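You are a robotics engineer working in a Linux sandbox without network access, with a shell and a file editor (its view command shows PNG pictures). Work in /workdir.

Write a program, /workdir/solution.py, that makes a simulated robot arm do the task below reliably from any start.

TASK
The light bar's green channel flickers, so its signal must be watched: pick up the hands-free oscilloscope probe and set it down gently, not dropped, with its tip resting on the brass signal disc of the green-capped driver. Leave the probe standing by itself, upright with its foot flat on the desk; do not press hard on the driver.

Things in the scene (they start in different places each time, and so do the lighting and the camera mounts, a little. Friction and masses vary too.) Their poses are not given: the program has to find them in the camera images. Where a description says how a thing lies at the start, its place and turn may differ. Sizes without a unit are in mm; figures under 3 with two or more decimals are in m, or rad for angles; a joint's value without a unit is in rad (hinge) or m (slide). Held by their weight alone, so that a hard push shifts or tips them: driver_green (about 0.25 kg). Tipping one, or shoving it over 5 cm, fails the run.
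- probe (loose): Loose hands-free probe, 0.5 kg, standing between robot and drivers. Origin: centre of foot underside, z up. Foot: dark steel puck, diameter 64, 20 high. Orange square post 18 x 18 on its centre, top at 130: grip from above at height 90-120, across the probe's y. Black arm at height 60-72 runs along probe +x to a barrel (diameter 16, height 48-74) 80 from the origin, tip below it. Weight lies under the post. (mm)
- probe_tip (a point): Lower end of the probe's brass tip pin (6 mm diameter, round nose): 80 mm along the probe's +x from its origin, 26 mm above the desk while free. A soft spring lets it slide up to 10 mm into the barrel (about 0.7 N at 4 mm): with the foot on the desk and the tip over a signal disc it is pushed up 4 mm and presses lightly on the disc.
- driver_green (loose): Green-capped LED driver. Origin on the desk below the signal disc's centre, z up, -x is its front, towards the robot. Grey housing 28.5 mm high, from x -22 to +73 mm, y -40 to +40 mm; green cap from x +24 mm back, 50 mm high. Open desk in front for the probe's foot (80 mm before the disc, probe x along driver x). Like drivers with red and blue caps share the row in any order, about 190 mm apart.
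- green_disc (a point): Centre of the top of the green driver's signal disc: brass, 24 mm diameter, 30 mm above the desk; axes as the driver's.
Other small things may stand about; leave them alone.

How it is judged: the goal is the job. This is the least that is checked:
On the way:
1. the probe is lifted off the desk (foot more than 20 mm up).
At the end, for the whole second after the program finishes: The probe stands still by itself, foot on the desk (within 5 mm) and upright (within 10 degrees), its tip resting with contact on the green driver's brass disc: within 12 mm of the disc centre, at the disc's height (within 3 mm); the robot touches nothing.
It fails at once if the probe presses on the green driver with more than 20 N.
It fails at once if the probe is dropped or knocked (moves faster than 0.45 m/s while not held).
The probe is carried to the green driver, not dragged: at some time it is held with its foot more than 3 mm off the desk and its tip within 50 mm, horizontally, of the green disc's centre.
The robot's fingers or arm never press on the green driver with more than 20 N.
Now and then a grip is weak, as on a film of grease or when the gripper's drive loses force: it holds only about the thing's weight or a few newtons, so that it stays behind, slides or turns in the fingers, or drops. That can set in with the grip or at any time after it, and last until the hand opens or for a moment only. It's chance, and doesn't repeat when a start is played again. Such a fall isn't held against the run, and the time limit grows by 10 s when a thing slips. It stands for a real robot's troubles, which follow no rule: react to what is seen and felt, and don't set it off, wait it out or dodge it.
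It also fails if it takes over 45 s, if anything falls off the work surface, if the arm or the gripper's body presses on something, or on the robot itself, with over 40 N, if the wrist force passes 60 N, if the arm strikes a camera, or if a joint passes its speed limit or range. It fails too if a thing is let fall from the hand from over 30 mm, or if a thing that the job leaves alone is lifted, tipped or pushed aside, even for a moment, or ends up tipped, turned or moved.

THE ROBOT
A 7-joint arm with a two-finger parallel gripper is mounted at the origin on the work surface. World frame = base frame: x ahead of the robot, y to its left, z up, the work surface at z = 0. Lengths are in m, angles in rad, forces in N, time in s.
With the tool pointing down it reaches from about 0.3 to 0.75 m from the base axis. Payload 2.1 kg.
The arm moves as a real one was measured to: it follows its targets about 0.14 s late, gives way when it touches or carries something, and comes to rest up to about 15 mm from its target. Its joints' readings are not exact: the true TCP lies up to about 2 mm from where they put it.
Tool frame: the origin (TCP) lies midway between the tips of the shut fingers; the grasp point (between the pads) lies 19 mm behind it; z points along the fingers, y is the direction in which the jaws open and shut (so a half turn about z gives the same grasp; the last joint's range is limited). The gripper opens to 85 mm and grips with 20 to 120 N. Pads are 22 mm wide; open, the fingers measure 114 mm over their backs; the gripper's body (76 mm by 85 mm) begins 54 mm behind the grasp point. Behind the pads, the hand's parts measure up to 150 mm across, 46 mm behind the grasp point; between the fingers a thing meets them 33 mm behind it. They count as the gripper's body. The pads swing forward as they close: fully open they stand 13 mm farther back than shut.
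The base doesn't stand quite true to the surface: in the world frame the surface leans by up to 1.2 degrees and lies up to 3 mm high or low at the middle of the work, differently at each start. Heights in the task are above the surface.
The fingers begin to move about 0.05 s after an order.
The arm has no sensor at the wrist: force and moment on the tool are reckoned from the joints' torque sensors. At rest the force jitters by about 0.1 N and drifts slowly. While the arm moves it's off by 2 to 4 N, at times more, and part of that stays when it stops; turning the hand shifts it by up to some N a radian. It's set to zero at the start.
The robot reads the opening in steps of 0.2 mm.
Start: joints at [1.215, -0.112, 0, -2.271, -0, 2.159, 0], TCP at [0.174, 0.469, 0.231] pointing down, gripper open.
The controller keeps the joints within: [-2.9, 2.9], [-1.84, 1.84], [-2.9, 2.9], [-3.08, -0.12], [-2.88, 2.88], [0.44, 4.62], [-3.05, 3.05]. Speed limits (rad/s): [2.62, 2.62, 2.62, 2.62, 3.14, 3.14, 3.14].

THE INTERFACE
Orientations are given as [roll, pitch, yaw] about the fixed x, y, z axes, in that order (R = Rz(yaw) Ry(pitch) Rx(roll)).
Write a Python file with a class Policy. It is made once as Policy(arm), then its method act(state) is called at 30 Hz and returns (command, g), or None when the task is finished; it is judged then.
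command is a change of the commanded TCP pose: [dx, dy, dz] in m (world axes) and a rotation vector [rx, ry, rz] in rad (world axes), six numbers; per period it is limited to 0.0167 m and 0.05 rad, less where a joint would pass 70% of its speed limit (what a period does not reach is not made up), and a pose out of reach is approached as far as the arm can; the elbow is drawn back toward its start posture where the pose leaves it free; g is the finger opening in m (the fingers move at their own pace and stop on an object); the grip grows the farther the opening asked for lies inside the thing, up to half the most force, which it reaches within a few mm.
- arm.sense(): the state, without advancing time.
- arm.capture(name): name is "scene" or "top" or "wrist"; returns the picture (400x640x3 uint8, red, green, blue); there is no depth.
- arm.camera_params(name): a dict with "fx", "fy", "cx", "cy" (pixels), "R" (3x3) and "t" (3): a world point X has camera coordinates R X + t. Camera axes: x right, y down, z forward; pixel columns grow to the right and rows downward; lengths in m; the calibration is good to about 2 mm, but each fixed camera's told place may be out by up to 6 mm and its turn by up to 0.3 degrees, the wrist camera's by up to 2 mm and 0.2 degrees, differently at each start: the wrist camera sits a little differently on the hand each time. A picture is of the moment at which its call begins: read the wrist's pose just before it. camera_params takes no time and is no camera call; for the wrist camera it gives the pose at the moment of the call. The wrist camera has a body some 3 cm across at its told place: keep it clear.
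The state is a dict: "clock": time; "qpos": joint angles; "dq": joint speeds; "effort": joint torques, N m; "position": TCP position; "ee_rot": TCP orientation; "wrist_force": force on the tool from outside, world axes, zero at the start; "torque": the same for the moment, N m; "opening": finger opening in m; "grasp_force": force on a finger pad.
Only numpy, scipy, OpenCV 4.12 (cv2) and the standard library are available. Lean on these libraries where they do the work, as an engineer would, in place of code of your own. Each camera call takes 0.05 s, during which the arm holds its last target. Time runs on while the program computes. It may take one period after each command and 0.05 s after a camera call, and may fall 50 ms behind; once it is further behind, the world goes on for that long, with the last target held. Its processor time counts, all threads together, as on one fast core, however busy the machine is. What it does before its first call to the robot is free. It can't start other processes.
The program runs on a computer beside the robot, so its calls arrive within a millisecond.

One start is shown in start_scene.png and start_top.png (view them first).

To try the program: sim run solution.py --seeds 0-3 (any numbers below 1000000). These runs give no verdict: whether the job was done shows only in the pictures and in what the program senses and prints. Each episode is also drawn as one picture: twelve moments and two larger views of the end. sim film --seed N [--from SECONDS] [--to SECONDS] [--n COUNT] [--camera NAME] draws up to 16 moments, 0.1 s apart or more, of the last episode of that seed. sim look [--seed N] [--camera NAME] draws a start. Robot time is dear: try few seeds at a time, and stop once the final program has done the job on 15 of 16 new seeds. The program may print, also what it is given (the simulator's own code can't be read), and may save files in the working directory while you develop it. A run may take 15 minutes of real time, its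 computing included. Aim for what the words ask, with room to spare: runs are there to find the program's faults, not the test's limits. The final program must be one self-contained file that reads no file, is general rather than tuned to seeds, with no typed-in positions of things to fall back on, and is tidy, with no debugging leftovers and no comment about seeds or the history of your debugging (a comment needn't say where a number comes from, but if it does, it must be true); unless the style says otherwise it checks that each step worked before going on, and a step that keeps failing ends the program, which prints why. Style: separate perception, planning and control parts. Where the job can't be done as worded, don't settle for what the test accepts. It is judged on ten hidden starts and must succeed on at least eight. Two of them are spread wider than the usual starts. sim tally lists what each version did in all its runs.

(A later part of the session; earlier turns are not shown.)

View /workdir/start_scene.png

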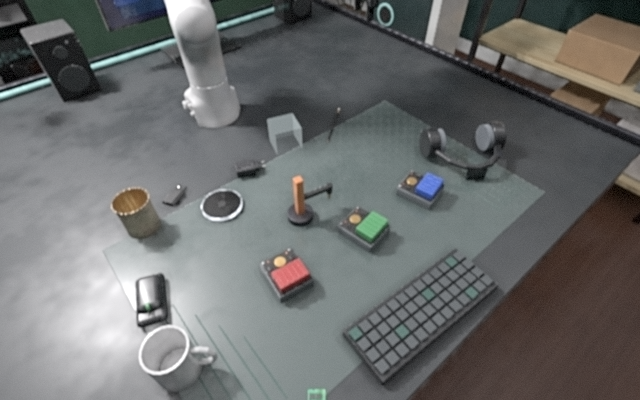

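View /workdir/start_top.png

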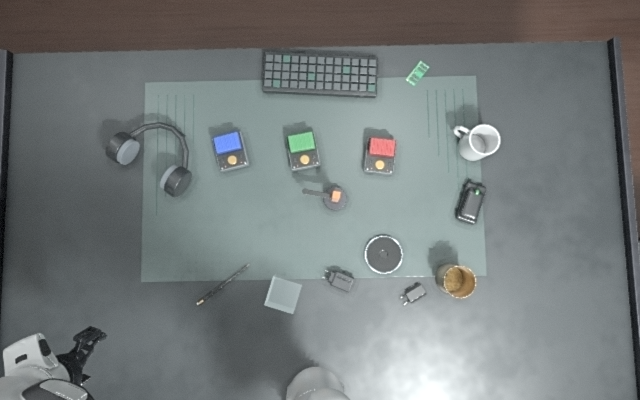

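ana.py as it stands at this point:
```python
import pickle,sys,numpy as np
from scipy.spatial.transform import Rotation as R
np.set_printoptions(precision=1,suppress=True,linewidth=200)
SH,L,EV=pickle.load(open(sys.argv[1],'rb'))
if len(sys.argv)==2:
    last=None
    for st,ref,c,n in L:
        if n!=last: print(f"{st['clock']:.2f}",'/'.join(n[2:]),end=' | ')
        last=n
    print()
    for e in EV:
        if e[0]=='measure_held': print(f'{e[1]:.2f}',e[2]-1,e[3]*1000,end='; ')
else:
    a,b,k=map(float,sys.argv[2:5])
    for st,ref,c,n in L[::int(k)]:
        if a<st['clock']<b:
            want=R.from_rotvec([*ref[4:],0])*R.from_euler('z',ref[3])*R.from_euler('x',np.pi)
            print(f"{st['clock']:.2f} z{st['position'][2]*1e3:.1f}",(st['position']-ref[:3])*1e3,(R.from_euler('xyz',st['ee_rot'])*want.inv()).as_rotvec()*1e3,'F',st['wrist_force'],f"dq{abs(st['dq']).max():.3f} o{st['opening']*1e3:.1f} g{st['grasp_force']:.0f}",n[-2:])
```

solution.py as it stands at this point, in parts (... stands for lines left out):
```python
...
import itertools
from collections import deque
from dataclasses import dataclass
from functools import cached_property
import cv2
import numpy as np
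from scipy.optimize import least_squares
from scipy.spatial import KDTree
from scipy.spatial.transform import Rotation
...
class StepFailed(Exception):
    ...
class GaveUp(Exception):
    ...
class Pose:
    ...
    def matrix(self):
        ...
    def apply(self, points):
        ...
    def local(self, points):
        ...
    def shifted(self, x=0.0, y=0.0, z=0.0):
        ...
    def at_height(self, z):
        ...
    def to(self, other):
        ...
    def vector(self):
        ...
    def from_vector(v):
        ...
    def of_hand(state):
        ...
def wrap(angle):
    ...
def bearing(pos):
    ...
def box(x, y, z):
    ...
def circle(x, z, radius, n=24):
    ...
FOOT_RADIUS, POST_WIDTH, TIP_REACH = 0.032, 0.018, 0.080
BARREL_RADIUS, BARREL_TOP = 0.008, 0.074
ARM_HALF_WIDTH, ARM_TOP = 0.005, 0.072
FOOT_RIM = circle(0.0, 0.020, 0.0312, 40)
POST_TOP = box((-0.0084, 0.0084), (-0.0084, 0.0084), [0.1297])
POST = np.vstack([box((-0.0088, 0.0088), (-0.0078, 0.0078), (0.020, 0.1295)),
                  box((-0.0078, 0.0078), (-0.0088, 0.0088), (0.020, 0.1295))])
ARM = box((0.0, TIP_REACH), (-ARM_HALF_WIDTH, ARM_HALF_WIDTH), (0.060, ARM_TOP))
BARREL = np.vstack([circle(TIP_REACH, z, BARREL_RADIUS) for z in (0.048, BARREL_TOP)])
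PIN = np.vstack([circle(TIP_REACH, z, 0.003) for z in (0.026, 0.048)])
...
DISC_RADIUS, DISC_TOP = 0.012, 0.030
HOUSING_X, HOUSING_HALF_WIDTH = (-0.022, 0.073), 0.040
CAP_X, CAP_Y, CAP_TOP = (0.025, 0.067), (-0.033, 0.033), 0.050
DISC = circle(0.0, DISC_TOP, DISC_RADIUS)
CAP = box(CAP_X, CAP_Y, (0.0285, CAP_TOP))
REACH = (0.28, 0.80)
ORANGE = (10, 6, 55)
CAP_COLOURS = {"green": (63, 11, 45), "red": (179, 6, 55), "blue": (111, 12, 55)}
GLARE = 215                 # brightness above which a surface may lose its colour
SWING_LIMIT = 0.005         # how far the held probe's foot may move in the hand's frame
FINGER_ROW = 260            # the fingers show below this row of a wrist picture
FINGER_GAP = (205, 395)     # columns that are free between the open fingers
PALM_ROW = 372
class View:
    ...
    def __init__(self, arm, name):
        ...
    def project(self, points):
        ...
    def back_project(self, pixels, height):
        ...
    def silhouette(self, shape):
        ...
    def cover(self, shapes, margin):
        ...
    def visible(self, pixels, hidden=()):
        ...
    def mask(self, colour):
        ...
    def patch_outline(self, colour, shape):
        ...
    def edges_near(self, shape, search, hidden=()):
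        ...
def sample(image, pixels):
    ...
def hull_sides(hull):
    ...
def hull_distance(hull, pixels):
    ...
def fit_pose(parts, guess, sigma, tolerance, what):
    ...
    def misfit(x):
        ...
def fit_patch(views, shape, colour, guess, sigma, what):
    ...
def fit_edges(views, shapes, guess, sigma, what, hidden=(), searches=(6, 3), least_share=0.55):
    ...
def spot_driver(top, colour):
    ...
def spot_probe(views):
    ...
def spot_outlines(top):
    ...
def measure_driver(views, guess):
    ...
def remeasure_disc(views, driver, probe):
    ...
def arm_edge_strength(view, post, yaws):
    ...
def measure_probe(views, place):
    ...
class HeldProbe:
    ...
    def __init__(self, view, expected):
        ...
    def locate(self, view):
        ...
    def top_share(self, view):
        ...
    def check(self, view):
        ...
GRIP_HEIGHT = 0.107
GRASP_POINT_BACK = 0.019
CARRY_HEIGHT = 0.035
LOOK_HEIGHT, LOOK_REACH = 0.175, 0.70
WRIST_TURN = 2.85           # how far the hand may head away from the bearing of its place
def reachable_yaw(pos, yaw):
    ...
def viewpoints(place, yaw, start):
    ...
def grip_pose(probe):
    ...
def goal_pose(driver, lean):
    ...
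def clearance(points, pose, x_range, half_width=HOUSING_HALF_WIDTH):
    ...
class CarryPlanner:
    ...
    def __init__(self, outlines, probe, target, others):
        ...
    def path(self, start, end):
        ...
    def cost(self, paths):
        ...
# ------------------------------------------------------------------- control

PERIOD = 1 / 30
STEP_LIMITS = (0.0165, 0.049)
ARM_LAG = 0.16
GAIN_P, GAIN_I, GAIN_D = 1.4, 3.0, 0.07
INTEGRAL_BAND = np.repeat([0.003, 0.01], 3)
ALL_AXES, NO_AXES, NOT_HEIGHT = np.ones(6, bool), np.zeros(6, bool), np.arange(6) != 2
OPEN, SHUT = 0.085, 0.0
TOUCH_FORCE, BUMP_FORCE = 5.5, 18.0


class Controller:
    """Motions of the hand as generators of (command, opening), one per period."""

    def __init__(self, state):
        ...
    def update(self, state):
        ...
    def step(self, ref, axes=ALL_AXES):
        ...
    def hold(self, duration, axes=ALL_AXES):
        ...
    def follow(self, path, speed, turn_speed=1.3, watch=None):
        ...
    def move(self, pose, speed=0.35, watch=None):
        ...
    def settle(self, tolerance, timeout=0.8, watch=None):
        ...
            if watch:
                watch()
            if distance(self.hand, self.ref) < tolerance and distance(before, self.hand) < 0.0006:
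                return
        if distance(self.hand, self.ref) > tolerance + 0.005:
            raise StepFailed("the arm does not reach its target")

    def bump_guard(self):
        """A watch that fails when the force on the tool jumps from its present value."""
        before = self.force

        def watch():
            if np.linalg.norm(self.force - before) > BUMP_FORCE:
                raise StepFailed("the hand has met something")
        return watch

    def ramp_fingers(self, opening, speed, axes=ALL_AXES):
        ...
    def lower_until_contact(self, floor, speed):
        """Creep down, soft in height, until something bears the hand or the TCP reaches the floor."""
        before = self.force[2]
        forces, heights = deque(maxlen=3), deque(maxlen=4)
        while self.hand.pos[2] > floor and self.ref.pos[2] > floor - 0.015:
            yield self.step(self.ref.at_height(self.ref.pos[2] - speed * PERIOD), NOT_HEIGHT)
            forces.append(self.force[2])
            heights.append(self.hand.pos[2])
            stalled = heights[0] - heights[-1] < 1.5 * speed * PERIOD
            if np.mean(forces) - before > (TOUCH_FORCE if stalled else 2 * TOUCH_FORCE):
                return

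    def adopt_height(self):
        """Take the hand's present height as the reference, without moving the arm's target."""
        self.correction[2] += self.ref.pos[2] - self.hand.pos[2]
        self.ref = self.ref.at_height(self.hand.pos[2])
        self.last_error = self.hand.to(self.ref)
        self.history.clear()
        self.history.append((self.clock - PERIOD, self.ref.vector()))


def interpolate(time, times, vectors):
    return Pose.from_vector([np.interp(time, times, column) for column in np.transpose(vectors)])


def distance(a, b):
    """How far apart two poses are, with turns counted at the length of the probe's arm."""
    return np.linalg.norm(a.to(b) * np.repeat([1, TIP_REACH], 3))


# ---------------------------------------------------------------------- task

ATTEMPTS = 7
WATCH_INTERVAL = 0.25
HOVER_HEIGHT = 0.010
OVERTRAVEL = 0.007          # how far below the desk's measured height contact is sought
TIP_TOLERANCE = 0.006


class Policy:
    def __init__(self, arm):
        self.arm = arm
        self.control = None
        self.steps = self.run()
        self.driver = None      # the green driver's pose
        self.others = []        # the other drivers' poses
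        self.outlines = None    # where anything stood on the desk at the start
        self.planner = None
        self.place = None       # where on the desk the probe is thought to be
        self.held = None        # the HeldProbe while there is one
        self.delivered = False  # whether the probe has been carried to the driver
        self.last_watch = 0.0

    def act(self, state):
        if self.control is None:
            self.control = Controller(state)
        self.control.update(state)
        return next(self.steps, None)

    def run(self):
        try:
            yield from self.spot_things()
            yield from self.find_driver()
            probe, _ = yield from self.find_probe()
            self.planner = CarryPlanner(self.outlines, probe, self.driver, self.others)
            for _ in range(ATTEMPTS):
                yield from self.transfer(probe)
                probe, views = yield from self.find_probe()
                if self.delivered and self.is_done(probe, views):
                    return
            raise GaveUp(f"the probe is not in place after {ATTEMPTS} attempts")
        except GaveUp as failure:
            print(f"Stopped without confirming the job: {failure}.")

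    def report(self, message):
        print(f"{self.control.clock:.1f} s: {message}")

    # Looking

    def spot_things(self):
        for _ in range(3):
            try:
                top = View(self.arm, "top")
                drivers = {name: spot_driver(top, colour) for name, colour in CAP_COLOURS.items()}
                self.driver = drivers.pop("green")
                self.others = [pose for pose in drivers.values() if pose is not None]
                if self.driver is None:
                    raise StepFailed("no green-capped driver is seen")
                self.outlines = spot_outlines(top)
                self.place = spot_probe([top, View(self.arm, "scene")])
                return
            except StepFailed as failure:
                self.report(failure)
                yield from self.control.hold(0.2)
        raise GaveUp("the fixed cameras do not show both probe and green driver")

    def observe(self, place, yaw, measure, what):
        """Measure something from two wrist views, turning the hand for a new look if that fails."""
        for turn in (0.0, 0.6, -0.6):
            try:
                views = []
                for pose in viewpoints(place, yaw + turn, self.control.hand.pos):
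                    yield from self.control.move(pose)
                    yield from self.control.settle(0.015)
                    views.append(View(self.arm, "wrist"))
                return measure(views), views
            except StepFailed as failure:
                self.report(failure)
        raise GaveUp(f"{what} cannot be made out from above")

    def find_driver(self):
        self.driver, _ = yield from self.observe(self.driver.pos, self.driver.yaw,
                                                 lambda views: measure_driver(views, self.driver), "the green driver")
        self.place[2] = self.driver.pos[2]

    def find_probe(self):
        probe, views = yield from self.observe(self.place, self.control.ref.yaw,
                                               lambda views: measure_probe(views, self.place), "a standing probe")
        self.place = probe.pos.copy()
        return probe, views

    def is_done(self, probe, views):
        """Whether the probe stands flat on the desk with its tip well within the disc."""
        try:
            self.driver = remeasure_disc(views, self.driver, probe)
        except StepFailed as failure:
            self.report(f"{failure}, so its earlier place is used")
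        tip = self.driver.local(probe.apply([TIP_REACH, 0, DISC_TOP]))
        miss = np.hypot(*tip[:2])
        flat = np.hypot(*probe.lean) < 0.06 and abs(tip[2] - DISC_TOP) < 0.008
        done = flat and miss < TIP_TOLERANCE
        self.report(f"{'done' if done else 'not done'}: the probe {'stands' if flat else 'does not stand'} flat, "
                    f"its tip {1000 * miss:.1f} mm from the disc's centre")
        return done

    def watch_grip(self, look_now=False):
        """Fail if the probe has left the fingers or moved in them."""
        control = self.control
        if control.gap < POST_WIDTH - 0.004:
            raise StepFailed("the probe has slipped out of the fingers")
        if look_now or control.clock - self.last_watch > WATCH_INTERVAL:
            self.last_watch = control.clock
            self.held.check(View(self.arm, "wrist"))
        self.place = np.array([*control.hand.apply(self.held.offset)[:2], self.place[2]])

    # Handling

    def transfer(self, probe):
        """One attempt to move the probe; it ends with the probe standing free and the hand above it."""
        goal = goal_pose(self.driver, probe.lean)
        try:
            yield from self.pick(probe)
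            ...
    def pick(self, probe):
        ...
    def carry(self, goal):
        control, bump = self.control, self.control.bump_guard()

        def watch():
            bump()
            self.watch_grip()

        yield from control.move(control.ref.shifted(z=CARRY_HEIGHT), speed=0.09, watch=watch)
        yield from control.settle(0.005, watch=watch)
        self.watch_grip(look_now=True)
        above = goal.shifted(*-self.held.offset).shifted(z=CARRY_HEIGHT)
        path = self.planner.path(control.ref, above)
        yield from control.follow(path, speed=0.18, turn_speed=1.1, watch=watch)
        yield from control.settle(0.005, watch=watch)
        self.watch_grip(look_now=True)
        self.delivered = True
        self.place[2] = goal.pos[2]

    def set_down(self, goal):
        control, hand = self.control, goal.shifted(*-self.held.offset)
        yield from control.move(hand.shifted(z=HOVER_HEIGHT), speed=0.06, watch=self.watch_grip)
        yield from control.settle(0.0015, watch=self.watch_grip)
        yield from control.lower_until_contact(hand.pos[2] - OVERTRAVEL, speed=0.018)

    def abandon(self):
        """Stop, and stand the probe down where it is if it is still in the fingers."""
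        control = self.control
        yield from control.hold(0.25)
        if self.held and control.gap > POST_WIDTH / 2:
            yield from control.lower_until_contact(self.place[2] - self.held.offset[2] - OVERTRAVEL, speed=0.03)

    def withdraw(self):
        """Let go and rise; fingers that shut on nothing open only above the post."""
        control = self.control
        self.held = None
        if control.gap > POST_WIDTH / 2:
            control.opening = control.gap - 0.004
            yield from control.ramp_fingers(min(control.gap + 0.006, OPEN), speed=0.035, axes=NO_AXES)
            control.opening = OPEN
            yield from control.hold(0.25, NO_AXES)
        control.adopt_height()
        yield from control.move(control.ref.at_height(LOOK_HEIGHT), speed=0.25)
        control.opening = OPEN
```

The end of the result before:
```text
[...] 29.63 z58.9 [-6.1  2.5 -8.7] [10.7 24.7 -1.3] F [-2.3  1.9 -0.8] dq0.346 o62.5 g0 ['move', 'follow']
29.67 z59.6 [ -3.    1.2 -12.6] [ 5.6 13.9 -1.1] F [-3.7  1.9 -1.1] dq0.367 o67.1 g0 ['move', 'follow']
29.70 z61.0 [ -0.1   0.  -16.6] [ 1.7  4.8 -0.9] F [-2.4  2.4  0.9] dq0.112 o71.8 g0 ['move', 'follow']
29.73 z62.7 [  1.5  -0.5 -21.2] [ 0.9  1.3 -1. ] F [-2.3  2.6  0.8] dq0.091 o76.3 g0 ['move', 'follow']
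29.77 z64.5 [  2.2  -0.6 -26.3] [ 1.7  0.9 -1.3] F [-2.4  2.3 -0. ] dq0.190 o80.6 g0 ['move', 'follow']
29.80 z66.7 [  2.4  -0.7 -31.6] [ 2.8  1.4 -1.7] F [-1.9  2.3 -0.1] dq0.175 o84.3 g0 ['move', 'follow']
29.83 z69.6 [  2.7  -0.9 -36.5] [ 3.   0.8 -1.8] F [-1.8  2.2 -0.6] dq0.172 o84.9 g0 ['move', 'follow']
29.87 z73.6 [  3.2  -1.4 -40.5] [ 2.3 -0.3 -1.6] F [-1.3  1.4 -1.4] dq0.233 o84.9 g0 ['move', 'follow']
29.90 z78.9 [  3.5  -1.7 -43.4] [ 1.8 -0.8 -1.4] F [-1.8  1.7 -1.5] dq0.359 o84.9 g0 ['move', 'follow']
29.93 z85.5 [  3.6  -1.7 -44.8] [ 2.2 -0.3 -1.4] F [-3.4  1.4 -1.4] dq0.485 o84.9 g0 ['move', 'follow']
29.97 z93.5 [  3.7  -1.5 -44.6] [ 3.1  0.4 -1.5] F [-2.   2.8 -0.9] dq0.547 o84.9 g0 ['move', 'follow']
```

```bash
cd /workdir; python3 - <<'E'
s=open('solution.py').read()
def rep(a,b):
    global s
    assert s.count(a)==1,a
    s=s.replace(a,b)
def between(a,b,new):
    global s
    i=s.index(a); j=s.index(b,i) if b else len(s); s=s[:i]+new+s[j:]
rep("ALL_AXES, NO_AXES, NOT_HEIGHT = np.ones(6, bool), np.zeros(6, bool), np.arange(6) != 2","ALL_AXES, NO_AXES, HEIGHT = np.ones(6, bool), np.zeros(6, bool), np.arange(6) == 2")
rep("NOT_HEIGHT","~HEIGHT")
rep("TOUCH_FORCE, BUMP_FORCE = 5.5, 18.0","TOUCH_FORCE, EARLY_TOUCH_FORCE, BUMP_FORCE = 5.5, 9.0, 18.0")
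rep("def bump_guard(self):","def bump_guard(self, limit=BUMP_FORCE):")
rep("before) > BUMP_FORCE:","before) > limit:")
between("    def adopt_height","def interpolate",'''    def stop_at_height(self, press=0.0):
        """Make the hand's present height, less a small press, the reference; this relieves any load."""
        z = self.hand.pos[2] - press
        self.correction[2] += self.ref.pos[2] - z
        self.last_error[2] = -press
        self.ref = self.ref.at_height(z)
        for _, vector in self.history:
            vector[2] = z


''')
rep("OVERTRAVEL = 0.007 ","OVERTRAVEL = 0.005 ")
rep('''        control, bump = self.control, self.control.bump_guard()

        def watch():
            bump()
            self.watch_grip()

''','''        control, watch = self.control, self.load_watch(BUMP_FORCE)
''')
rep('''    # Handling
''','''    def load_watch(self, force_limit):
        """A watch over both the grip and the force on the tool."""
        bump = self.control.bump_guard(force_limit)

        def watch():
            bump()
            self.watch_grip()
        return watch

    # Handling
''')
rep('''        yield from control.move(hand.shifted(z=HOVER_HEIGHT), speed=0.06, watch=self.watch_grip)
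        yield from control.settle(0.0015, watch=self.watch_grip)
''','''        watch = self.load_watch(EARLY_TOUCH_FORCE)
        yield from control.move(hand.shifted(z=HOVER_HEIGHT), speed=0.05, watch=watch)
        yield from control.settle(0.002, timeout=0.6, watch=watch)
''')
rep('''        yield from control.hold(0.25)
        if self.held''','''        control.stop_at_height()
        yield from control.hold(0.3)
        if self.held''')
between("        if control.gap > POST_WIDTH / 2:\n            control.opening = control.gap","        yield from control.move(control.ref.at_height(LOOK",'''        control.stop_at_height(press=0.002)
        if control.gap > POST_WIDTH / 2:
            control.opening = control.gap - 0.004
            yield from control.ramp_fingers(min(control.gap + 0.006, OPEN), speed=0.035, axes=HEIGHT)
            control.opening = OPEN
            yield from control.hold(0.25, HEIGHT)
''')
open('solution.py','w').write(s)
E
sed -n '/^_Q=Policy/,$p' inj.py > inj.txt; cat solution.py wrap.txt inj.txt > inj.py; sim run inj.py --seeds 100 | cut -c1-200; f=$(ls -t data/r*.pkl|head -1); python3 ana.py $f 0 50 2 | grep -E "abandon|withdraw|set_down" | tail -42
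```

```text
seed 100: ran (32.9 s)
  peaks (forces smoothed over 0.04 s; joint_speed as a share of its limit): {'wrist_N': 6.92, 'joint_speed': 0.42}
  printed:
    0.00 spot_probe 40ms [0.456 0.126 0.   ]
    5.25 measure_driver 58ms [ 0.6236 -0.2998 -0.0034 -0.2109  0.      0.    ]
    8.28 measure_probe 136ms [ 0.4502  0.1286 -0.001   1.5175  0.0003  0.0051]
    15.2 s: the probe has slid down in the fingers
    20.08 measure_probe 92ms [ 0.4432  0.0009 -0.0013  0.9431  0.0054  0.0032]
    28.1 s: the hand has met something
    31.55 measure_probe 76ms [ 0.5461 -0.2835 -0.0016 -0.221   0.0016  0.0034]
    31.55 remeasure_disc 12ms [ 0.6236 -0.2992 -0.0034 -0.2109  0.      0.    ]
    31.6 s: done: the probe stands flat, its tip 2.0 mm from the disc's centre
    held [ 0.0006 -0.0002 -0.0872  0.001 ] range [ -1.6217  -0.5552 -87.4977   0.    ] [  0.7203   0.3845 -87.1863   1.    ] {'last': np.float64(1.0), 'the signal disc': 1.0, "the probe's post": 0.9, 
    data/r2256172.pkl
seed 100 drawn, picture: /workdir/pics/film_17_100.png
1 run
16.63 z104.5 [ 0.1 -0.3 15.4] [-5.7  1.9 -1.4] F [-0.2  2.6  1.5] dq0.075 o19.1 g1 ['abandon', 'lower_until_contact']
16.70 z102.8 [ 0.1 -0.5 15.8] [-6.   1.7 -0.9] F [-0.   1.6  2. ] dq0.081 o19.1 g1 ['abandon', 'lower_until_contact']
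16.77 z101.1 [ 0.1 -0.6 16. ] [-6.3  1.4 -0.3] F [-0.8  1.4  2.8] dq0.087 o19.1 g1 ['abandon', 'lower_until_contact']
16.83 z99.2 [ 0.  -0.7 16.1] [-6.6  1.3  0.3] F [-1.1  2.3  2.7] dq0.087 o19.1 g1 ['abandon', 'lower_until_contact']
16.90 z97.3 [-0.  -0.8 16.2] [-6.9  1.2  0.7] F [-1.5  2.2  2.2] dq0.084 o19.1 g1 ['abandon', 'lower_until_contact']
16.97 z95.4 [-0.1 -0.8 16.3] [-6.5  1.1  0.9] F [-1.5  1.4  3.3] dq0.089 o19.1 g1 ['abandon', 'lower_until_contact']
17.03 z93.3 [-0.  -0.8 16.2] [-5.8  1.   0.8] F [-1.5  0.7  3. ] dq0.086 o19.1 g1 ['abandon', 'lower_until_contact']
17.10 z91.3 [-0.1 -0.7 16.2] [-5.5  1.1  0.9] F [-1.5  1.6  2.3] dq0.090 o19.1 g1 ['abandon', 'lower_until_contact']
17.17 z89.3 [-0.  -0.7 16.2] [-5.   1.   0.7] F [-2.4  1.2  2.1] dq0.095 o19.1 g1 ['abandon', 'lower_until_contact']
17.23 z87.2 [ 0.  -0.6 16.1] [-4.5  0.8  0.8] F [-1.5  0.8  1.5] dq0.094 o19.1 g1 ['abandon', 'lower_until_contact']
17.30 z85.2 [ 0.  -0.6 16.1] [-4.2  0.9  0.7] F [-1.2  2.   2. ] dq0.089 o19.1 g1 ['abandon', 'lower_until_contact']
17.37 z83.1 [ 0.  -0.5 16. ] [-3.7  0.8  0.6] F [-0.7  1.9  1.9] dq0.091 o19.1 g1 ['abandon', 'lower_until_contact']
17.43 z81.1 [ 0.  -0.4  2. ] [-3.3  0.7  0.7] F [-1.3  1.1  2.5] dq0.087 o19.1 g1 ['withdraw', 'ramp_fingers']
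17.50 z79.6 [-0.1 -0.4  0.4] [-3.3  1.5  0.7] F [-6.8  1.  26.2] dq0.026 o17.8 g25 ['withdraw', 'ramp_fingers']
17.57 z80.2 [ 0.4 -0.6  1.1] [-3.1  0.2  0.2] F [-0.3  1.  -3. ] dq0.023 o18.1 g9 ['withdraw', 'ramp_fingers']
17.63 z80.5 [ 0.7 -1.   1.3] [-3.1 -0.5 -0.8] F [-0.2  0.5  0.8] dq0.025 o20.3 g0 ['withdraw', 'ramp_fingers']
17.70 z80.8 [ 1.3 -1.4  1.7] [-3.1 -1.6 -1.7] F [-0.7 -0.4  1.2] dq0.021 o22.5 g0 ['withdraw', 'ramp_fingers']
17.77 z81.0 [ 1.5 -1.7  1.8] [-3.1 -2.  -2.3] F [-0.7  0.   1.2] dq0.020 o24.6 g0 ['withdraw', 'hold']
17.83 z81.0 [ 1.5 -1.8  1.8] [-3.1 -1.9 -2.5] F [-0.5 -0.2  1.2] dq0.019 o31.0 g0 ['withdraw', 'hold']
17.90 z81.0 [ 1.5 -1.8  1.8] [-3.1 -2.  -2.5] F [-0.5 -0.2  1.1] dq0.014 o40.8 g0 ['withdraw', 'hold']
17.97 z81.0 [ 1.5 -1.7  1.8] [-3.1 -1.9 -2.3] F [-0.6 -0.1  1.2] dq0.014 o50.7 g0 ['withdraw', 'hold']
28.13 z120.4 [ 3.5 -0.5  0. ] [ 2.4 -4.3 -3.9] F [-4.1  3.2  9.6] dq0.040 o17.7 g7 ['abandon', 'hold']
28.20 z120.7 [ 3.9 -0.5  0.4] [ 2.7 -5.3 -3.8] F [-3.8  2.2  4.2] dq0.021 o15.8 g60 ['abandon', 'hold']
28.27 z120.8 [ 3.7 -0.6  0.4] [ 3.3 -5.1 -4.2] F [-3.2  2.   2. ] dq0.023 o15.8 g59 ['abandon', 'hold']
28.33 z120.8 [ 3.8 -0.6  0.4] [ 3.9 -5.3 -4.4] F [-3.3  1.9  2.2] dq0.029 o15.8 g60 ['abandon', 'hold']
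28.40 z120.8 [ 3.8 -0.5  0.4] [ 4.5 -5.6 -4.4] F [-2.9  1.6  2.1] dq0.027 o15.8 g60 ['abandon', 'hold']
28.47 z120.8 [ 3.8 -0.5  2.4] [ 5.1 -5.9 -4.6] F [-3.2  1.5  2.3] dq0.025 o15.8 g60 ['abandon', 'lower_until_contact']
28.53 z120.7 [ 3.8 -0.5  4.4] [ 5.7 -6.1 -4.8] F [-3.1  1.5  3.1] dq0.031 o15.8 g60 ['abandon', 'lower_until_contact']
28.60 z120.7 [ 3.8 -0.4  6.3] [ 5.6 -6.  -4. ] F [-3.   1.9  4.1] dq0.034 o15.8 g60 ['abandon', 'lower_until_contact']
28.67 z120.7 [ 3.8 -0.4  8.3] [ 5.2 -5.6 -3.7] F [-3.3  1.4  5. ] dq0.034 o15.8 g60 ['abandon', 'lower_until_contact']
28.73 z120.6 [ 3.8 -0.4 10.3] [ 4.9 -5.3 -3.4] F [-3.2  1.4  5.7] dq0.035 o15.8 g60 ['abandon', 'lower_until_contact']
28.80 z120.6 [ 3.8 -0.4 12.2] [ 4.8 -5.1 -3.1] F [-3.2  1.7  6.6] dq0.040 o15.8 g60 ['abandon', 'lower_until_contact']
28.87 z120.6 [ 3.8 -0.4 14.2] [ 4.5 -4.9 -3. ] F [-3.1  1.7  7.7] dq0.036 o15.8 g60 ['abandon', 'lower_until_contact']
28.93 z120.5 [ 3.7 -0.4  2. ] [ 4.2 -4.6 -2.8] F [-3.4  1.9  8.6] dq0.038 o15.8 g60 ['withdraw', 'ramp_fingers']
29.00 z120.7 [ 3.8 -0.4  2.2] [ 3.7 -4.6 -2.5] F [-2.7  1.8  3. ] dq0.036 o15.8 g60 ['withdraw', 'ramp_fingers']
29.07 z120.7 [ 3.7 -0.4  2.1] [ 3.4 -4.3 -2.2] F [-2.5  2.   4.1] dq0.035 o15.8 g60 ['withdraw', 'ramp_fingers']
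29.13 z120.6 [ 3.7 -0.4  2.1] [ 3.  -3.9 -1.8] F [-2.4  2.4  1.9] dq0.033 o17.1 g24 ['withdraw', 'ramp_fingers']
29.20 z120.4 [ 3.4 -0.4  1.8] [ 3.1 -3.2 -1.5] F [-2.9  2.4  1.6] dq0.035 o19.2 g0 ['withdraw', 'ramp_fingers']
29.27 z120.2 [ 3.  -0.8  1.7] [ 2.9 -2.6 -1.3] F [-2.9  2.5  0.7] dq0.039 o21.4 g0 ['withdraw', 'hold']
29.33 z120.1 [ 2.7 -1.2  1.6] [ 2.7 -2.2 -1.3] F [-2.9  2.2 -0.2] dq0.037 o27.7 g0 ['withdraw', 'hold']
29.40 z120.0 [ 2.5 -1.5  1.5] [ 2.8 -2.1 -1.4] F [-2.6  2.3  0.1] dq0.035 o37.5 g0 ['withdraw', 'hold']
29.47 z119.9 [ 2.3 -1.6  1.4] [ 2.9 -1.9 -1.5] F [-2.4  2.8  0.2] dq0.030 o47.6 g0 ['withdraw', 'hold']
```

```bash
cd /workdir; sed -i 's/control.opening = control.gap - 0.004/control.opening = max(control.opening, control.gap - 0.004)/' solution.py; awk 'length>120{print FILENAME": "FNR}' solution.py; sed -n '/^# -* planning/,$p' solution.py | sed -n '1,30p;/^# -* task/,$p'
```

```bash
cd /workdir; sim run solution.py --seeds 2000-2007
```

```text
# ------------------------------------------------------------------ planning

GRIP_HEIGHT = 0.107
GRASP_POINT_BACK = 0.019
CARRY_HEIGHT = 0.035
LOOK_HEIGHT, LOOK_REACH = 0.175, 0.70
WRIST_TURN = 2.85           # how far the hand may head away from the bearing of its place


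def reachable_yaw(pos, yaw):
    return bearing(pos) + np.clip(wrap(yaw - bearing(pos)), -WRIST_TURN, WRIST_TURN)


def viewpoints(place, yaw, start):
    """Two hand poses side by side whose camera looks down on a place, the one nearer to start first."""
    above = Pose(place, reachable_yaw(place, yaw)).at_height(LOOK_HEIGHT)
    ahead = np.clip(LOOK_REACH - np.hypot(*place[:2]), -0.06, 0.03)
    return sorted((above.shifted(ahead, side) for side in (-0.04, 0.04)),
                  key=lambda pose: np.linalg.norm(pose.pos - start))


def grip_pose(probe):
    pos = probe.apply([0, 0, GRIP_HEIGHT - GRASP_POINT_BACK])
    return Pose(pos, reachable_yaw(pos, probe.yaw), probe.lean)


def goal_pose(driver, lean):
    """The probe's pose with its tip on the disc."""
    return Pose(driver.pos, driver.yaw, lean).shifted(x=-TIP_REACH)

# ---------------------------------------------------------------------- task

ATTEMPTS = 7
WATCH_INTERVAL = 0.25
HOVER_HEIGHT = 0.010
OVERTRAVEL = 0.005          # how far below the desk's measured height contact is sought
TIP_TOLERANCE = 0.006


class Policy:
    def __init__(self, arm):
        self.arm = arm
        self.control = None
        self.steps = self.run()
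        self.driver = None      # the green driver's pose
        self.others = []        # the other drivers' poses
        self.outlines = None    # where anything stood on the desk at the start
        self.planner = None
        self.place = None       # where on the desk the probe is thought to be
        self.held = None        # the HeldProbe while there is one
        self.delivered = False  # whether the probe has been carried to the driver
        self.last_watch = 0.0

    def act(self, state):
        if self.control is None:
            self.control = Controller(state)
        self.control.update(state)
        return next(self.steps, None)

    def run(self):
        try:
            yield from self.spot_things()
            yield from self.find_driver()
            probe, _ = yield from self.find_probe()
            self.planner = CarryPlanner(self.outlines, probe, self.driver, self.others)
            for _ in range(ATTEMPTS):
                yield from self.transfer(probe)
                probe, views = yield from self.find_probe()
                if self.delivered and self.is_done(probe, views):
                    return
            raise GaveUp(f"the probe is not in place after {ATTEMPTS} attempts")
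        except GaveUp as failure:
            print(f"Stopped without confirming the job: {failure}.")

    def report(self, message):
        print(f"{self.control.clock:.1f} s: {message}")

    # Looking

    def spot_things(self):
        for _ in range(3):
            try:
                top = View(self.arm, "top")
                drivers = {name: spot_driver(top, colour) for name, colour in CAP_COLOURS.items()}
                self.driver = drivers.pop("green")
                self.others = [pose for pose in drivers.values() if pose is not None]
                if self.driver is None:
                    raise StepFailed("no green-capped driver is seen")
                self.outlines = spot_outlines(top)
                self.place = spot_probe([top, View(self.arm, "scene")])
                return
            except StepFailed as failure:
                self.report(failure)
                yield from self.control.hold(0.2)
        raise GaveUp("the fixed cameras do not show both probe and green driver")

    def observe(self, place, yaw, measure, what):
        """Measure something from two wrist views, turning the hand for a new look if that fails."""
        for turn in (0.0, 0.6, -0.6):
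            try:
                views = []
                for pose in viewpoints(place, yaw + turn, self.control.hand.pos):
                    yield from self.control.move(pose)
                    yield from self.control.settle(0.015)
                    views.append(View(self.arm, "wrist"))
                return measure(views), views
            except StepFailed as failure:
                self.report(failure)
        raise GaveUp(f"{what} cannot be made out from above")

    def find_driver(self):
        self.driver, _ = yield from self.observe(self.driver.pos, self.driver.yaw,
                                                 lambda views: measure_driver(views, self.driver), "the green driver")
        self.place[2] = self.driver.pos[2]

    def find_probe(self):
        probe, views = yield from self.observe(self.place, self.control.ref.yaw,
                                               lambda views: measure_probe(views, self.place), "a standing probe")
        self.place = probe.pos.copy()
        return probe, views

    def is_done(self, probe, views):
        """Whether the probe stands flat on the desk with its tip well within the disc."""
        try:
            self.driver = remeasure_disc(views, self.driver, probe)
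        except StepFailed as failure:
            self.report(f"{failure}, so its earlier place is used")
        tip = self.driver.local(probe.apply([TIP_REACH, 0, DISC_TOP]))
        miss = np.hypot(*tip[:2])
        flat = np.hypot(*probe.lean) < 0.06 and abs(tip[2] - DISC_TOP) < 0.008
        done = flat and miss < TIP_TOLERANCE
        self.report(f"{'done' if done else 'not done'}: the probe {'stands' if flat else 'does not stand'} flat, "
                    f"its tip {1000 * miss:.1f} mm from the disc's centre")
        return done

    def watch_grip(self, look_now=False):
        """Fail if the probe has left the fingers or moved in them."""
        control = self.control
        if control.gap < POST_WIDTH - 0.004:
            raise StepFailed("the probe has slipped out of the fingers")
        if look_now or control.clock - self.last_watch > WATCH_INTERVAL:
            self.last_watch = control.clock
            self.held.check(View(self.arm, "wrist"))
        self.place = np.array([*control.hand.apply(self.held.offset)[:2], self.place[2]])

    def load_watch(self, force_limit):
        """A watch over both the grip and the force on the tool."""
        bump = self.control.bump_guard(force_limit)

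        def watch():
            bump()
            self.watch_grip()
        return watch

    # Handling

    def transfer(self, probe):
        """One attempt to move the probe; it ends with the probe standing free and the hand above it."""
        goal = goal_pose(self.driver, probe.lean)
        try:
            yield from self.pick(probe)
            yield from self.carry(goal)
            yield from self.set_down(goal)
        except StepFailed as failure:
            self.report(failure)
            yield from self.abandon()
        yield from self.withdraw()

    def pick(self, probe):
        control, hand = self.control, grip_pose(probe)
        yield from control.move(hand.shifted(z=0.07))
        yield from control.settle(0.006)
        control.opening = 0.05
        yield from control.move(hand, speed=0.16, watch=control.bump_guard())
        yield from control.settle(0.002)
        yield from control.ramp_fingers(POST_WIDTH + 0.008, speed=0.15)
        yield from control.ramp_fingers(POST_WIDTH - 0.006, speed=0.045, axes=NO_AXES)
        control.opening = SHUT
        yield from control.hold(0.15, NO_AXES)
        if abs(control.gap - POST_WIDTH) > 0.004:
            raise StepFailed("the fingers have not closed squarely on the post")
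        self.held = HeldProbe(View(self.arm, "wrist"), control.hand.local(probe.pos) * [1, 0, 1])
        self.last_watch = control.clock

    def carry(self, goal):
        control, watch = self.control, self.load_watch(BUMP_FORCE)
        yield from control.move(control.ref.shifted(z=CARRY_HEIGHT), speed=0.09, watch=watch)
        yield from control.settle(0.005, watch=watch)
        self.watch_grip(look_now=True)
        above = goal.shifted(*-self.held.offset).shifted(z=CARRY_HEIGHT)
        path = self.planner.path(control.ref, above)
        yield from control.follow(path, speed=0.18, turn_speed=1.1, watch=watch)
        yield from control.settle(0.005, watch=watch)
        self.watch_grip(look_now=True)
        self.delivered = True
        self.place[2] = goal.pos[2]

    def set_down(self, goal):
        control, hand = self.control, goal.shifted(*-self.held.offset)
        watch = self.load_watch(EARLY_TOUCH_FORCE)
        yield from control.move(hand.shifted(z=HOVER_HEIGHT), speed=0.05, watch=watch)
        yield from control.settle(0.002, timeout=0.6, watch=watch)
        yield from control.lower_until_contact(hand.pos[2] - OVERTRAVEL, speed=0.018)

    def abandon(self):
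        """Stop, and stand the probe down where it is if it is still in the fingers."""
        control = self.control
        control.stop_at_height()
        yield from control.hold(0.3)
        if self.held and control.gap > POST_WIDTH / 2:
            yield from control.lower_until_contact(self.place[2] - self.held.offset[2] - OVERTRAVEL, speed=0.03)

    def withdraw(self):
        """Let go and rise; fingers that shut on nothing open only above the post."""
        control = self.control
        self.held = None
        control.stop_at_height(press=0.002)
        if control.gap > POST_WIDTH / 2:
            control.opening = max(control.opening, control.gap - 0.004)
            yield from control.ramp_fingers(min(control.gap + 0.006, OPEN), speed=0.035, axes=HEIGHT)
            control.opening = OPEN
            yield from control.hold(0.25, HEIGHT)
        yield from control.move(control.ref.at_height(LOOK_HEIGHT), speed=0.25)
        control.opening = OPEN
```

```text
seed 2000: ran (18.12 s, 0.08 s of it while the program computed)
  peaks (forces smoothed over 0.04 s; joint_speed as a share of its limit): {'wrist_N': 6.05, 'joint_speed': 0.51}
  printed:
    16.7 s: done: the probe stands flat, its tip 2.1 mm from the disc's centre
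seed 2001: ran (19.08 s, 0.05 s of it while the program computed)
  peaks (forces smoothed over 0.04 s; joint_speed as a share of its limit): {'wrist_N': 5.63, 'joint_speed': 0.53}
  printed:
    17.7 s: done: the probe stands flat, its tip 1.9 mm from the disc's centre
seed 2002: ran (19.47 s, 0.06 s of it while the program computed)
  peaks (forces smoothed over 0.04 s; joint_speed as a share of its limit): {'wrist_N': 6.17, 'joint_speed': 0.31}
  printed:
    18.1 s: done: the probe stands flat, its tip 1.8 mm from the disc's centre
seed 2003: ran (17.85 s)
  peaks (forces smoothed over 0.04 s; joint_speed as a share of its limit): {'wrist_N': 7.37, 'joint_speed': 0.61}
  printed:
    16.5 s: done: the probe stands flat, its tip 1.8 mm from the disc's centre
seed 2004: ran (18.27 s, 0.06 s of it while the program computed)
  peaks (forces smoothed over 0.04 s; joint_speed as a share of its limit): {'wrist_N': 5.78, 'joint_speed': 0.55}
  printed:
    16.9 s: done: the probe stands flat, its tip 2.4 mm from the disc's centre
seed 2005: ran (19.95 s)
  peaks (forces smoothed over 0.04 s; joint_speed as a share of its limit): {'wrist_N': 5.76, 'joint_speed': 0.38}
  printed:
    18.6 s: done: the probe stands flat, its tip 2.4 mm from the disc's centre
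seed 2006: ran (19.15 s)
  peaks (forces smoothed over 0.04 s; joint_speed as a share of its limit): {'wrist_N': 6.26, 'joint_speed': 0.44}
  printed:
    17.8 s: done: the probe stands flat, its tip 1.7 mm from the disc's centre
seed 2007: ran (18.97 s, 0.07 s of it while the program computed)
  peaks (forces smoothed over 0.04 s; joint_speed as a share of its limit): {'wrist_N': 5.91, 'joint_speed': 0.43}
  printed:
    17.6 s: done: the probe stands flat, its tip 2.9 mm from the disc's centre
seed 2000 drawn, picture: /workdir/pics/film_25_2000.png
seed 2001 drawn, picture: /workdir/pics/film_25_2001.png
seed 2002 drawn, picture: /workdir/pics/film_25_2002.png
seed 2003 drawn, picture: /workdir/pics/film_25_2003.png
seed 2004 drawn, picture: /workdir/pics/film_25_2004.png
seed 2005 drawn, picture: /workdir/pics/film_25_2005.png
seed 2006 drawn, picture: /workdir/pics/film_25_2006.png
seed 2007 drawn, picture: /workdir/pics/film_25_2007.png
8 run
```

```bash
cd /workdir; sim run solution.py --seeds 2008-2015 | grep -v drawn; sim tally; python3 - <<'E'
import cv2,glob,numpy as np
T=[]
for s in range(2000,2016):
    im=cv2.imread(sorted(glob.glob(f'pics/film_*_{s}.png'))[-1]); t=im[735:1095,110:490].copy(); cv2.putText(t,str(s),(5,20),0,.7,(0,255,255),2); T.append(t)
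cv2.imwrite('m.png',np.vstack([np.hstack(T[i:i+4]) for i in range(0,16,4)]))
E
```

View /workdir/m.png

```text
seed 2008: ran (18.02 s)
  peaks (forces smoothed over 0.04 s; joint_speed as a share of its limit): {'wrist_N': 7.05, 'joint_speed': 0.51}
  printed:
    16.7 s: done: the probe stands flat, its tip 1.7 mm from the disc's centre
seed 2009: ran (24.93 s, 0.1 s of it while the program computed)
  peaks (forces smoothed over 0.04 s; joint_speed as a share of its limit): {'wrist_N': 7.42, 'joint_speed': 0.48}
  printed:
    9.5 s: the probe has slid down in the fingers
    23.5 s: done: the probe stands flat, its tip 1.5 mm from the disc's centre
seed 2010: ran (21.13 s)
  peaks (forces smoothed over 0.04 s; joint_speed as a share of its limit): {'wrist_N': 7.0, 'joint_speed': 0.38}
  printed:
    19.8 s: done: the probe stands flat, its tip 2.9 mm from the disc's centre
seed 2011: ran (19.35 s)
  peaks (forces smoothed over 0.04 s; joint_speed as a share of its limit): {'wrist_N': 7.42, 'joint_speed': 0.54}
  printed:
    18.0 s: done: the probe stands flat, its tip 1.8 mm from the disc's centre
seed 2012: ran (20.4 s)
  peaks (forces smoothed over 0.04 s; joint_speed as a share of its limit): {'wrist_N': 6.86, 'joint_speed': 0.45}
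  printed:
    19.1 s: done: the probe stands flat, its tip 2.2 mm from the disc's centre
seed 2013: ran (20.9 s)
  peaks (forces smoothed over 0.04 s; joint_speed as a share of its limit): {'wrist_N': 6.67, 'joint_speed': 0.4}
  printed:
    19.6 s: done: the probe stands flat, its tip 2.5 mm from the disc's centre
seed 2014: ran (19.52 s)
  peaks (forces smoothed over 0.04 s; joint_speed as a share of its limit): {'wrist_N': 6.42, 'joint_speed': 0.43}
  printed:
    18.2 s: done: the probe stands flat, its tip 1.1 mm from the disc's centre
seed 2015: ran (18.86 s, 0.06 s of it while the program computed)
  peaks (forces smoothed over 0.04 s; joint_speed as a share of its limit): {'wrist_N': 7.26, 'joint_speed': 0.54}
  printed:
    17.5 s: done: the probe stands flat, its tip 1.3 mm from the disc's centre
8 run
version 1, explore.py: 1 runs, on seeds 1; peak wrist force 1 N, highest fall 0 mm, largest shift of a thing to be left alone 0 mm
version 2, dev.py: 2 runs, on seeds 1-2; peak wrist force 9 N, highest fall 0 mm, largest shift of a thing to be left alone 0 mm
version 3, gains.py: 1 runs, on seeds 3; peak wrist force 2 N, highest fall 0 mm, largest shift of a thing to be left alone 0 mm
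version 4, dev.py: 4 runs, on seeds 3-6; peak wrist force 7 N, highest fall 0 mm, largest shift of a thing to be left alone 0 mm
version 5, dev.py: 5 runs, on seeds 123,128,143,151,158; peak wrist force 8 N, highest fall 0 mm, largest shift of a thing to be left alone 0 mm
version 6, inj.py: 2 runs, on seeds 100,151; peak wrist force 13 N, highest fall 23 mm, largest shift of a thing to be left alone 0 mm
version 7, inj.py: 1 runs, on seeds 100; peak wrist force 33 N, highest fall 22 mm, largest shift of a thing to be left alone 0 mm
version 8, inj.py: 1 runs, on seeds 100; peak wrist force 7 N, highest fall 23 mm, largest shift of a thing to be left alone 0 mm
version 9, solution.py as it stands: 16 runs, on seeds 2000-2015; peak wrist force 7 N, highest fall 0 mm, largest shift of a thing to be left alone 0 mm
```

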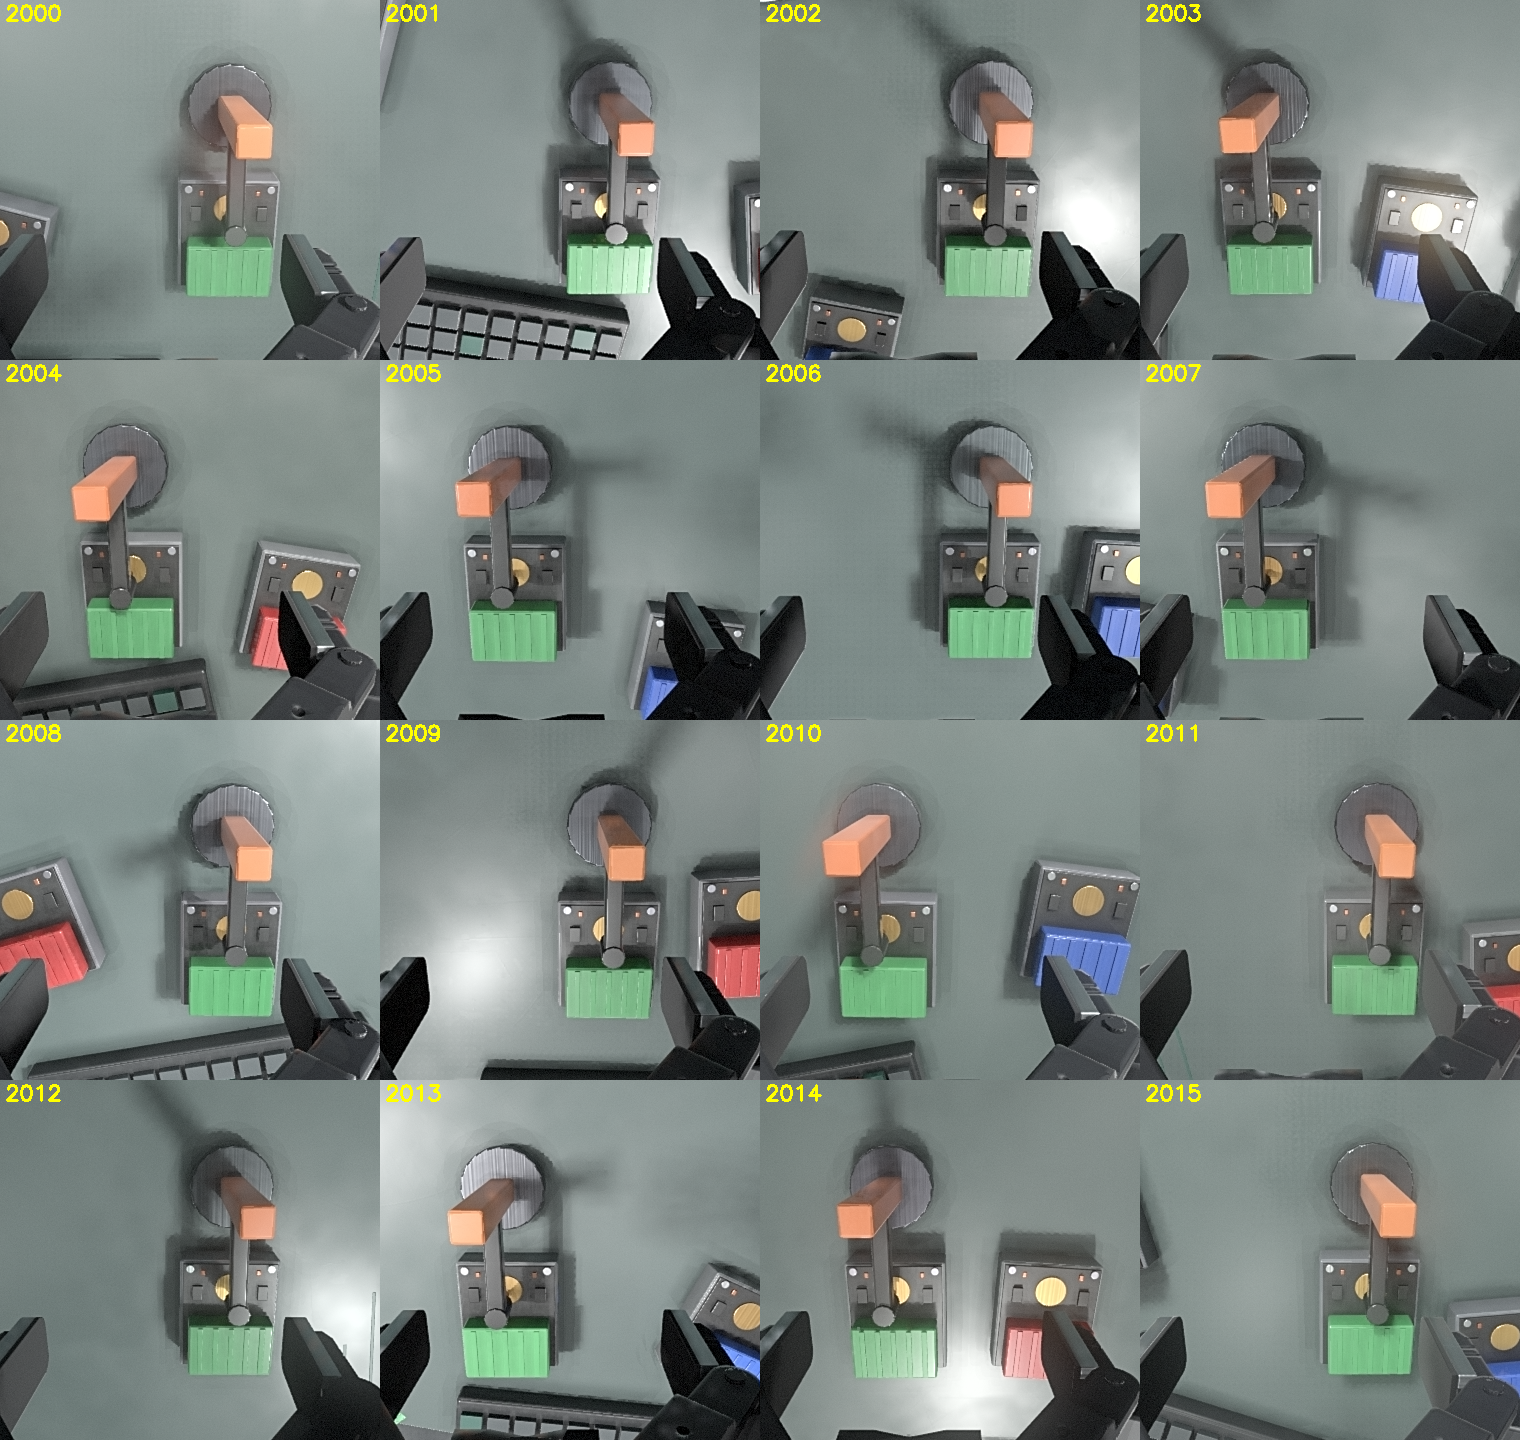

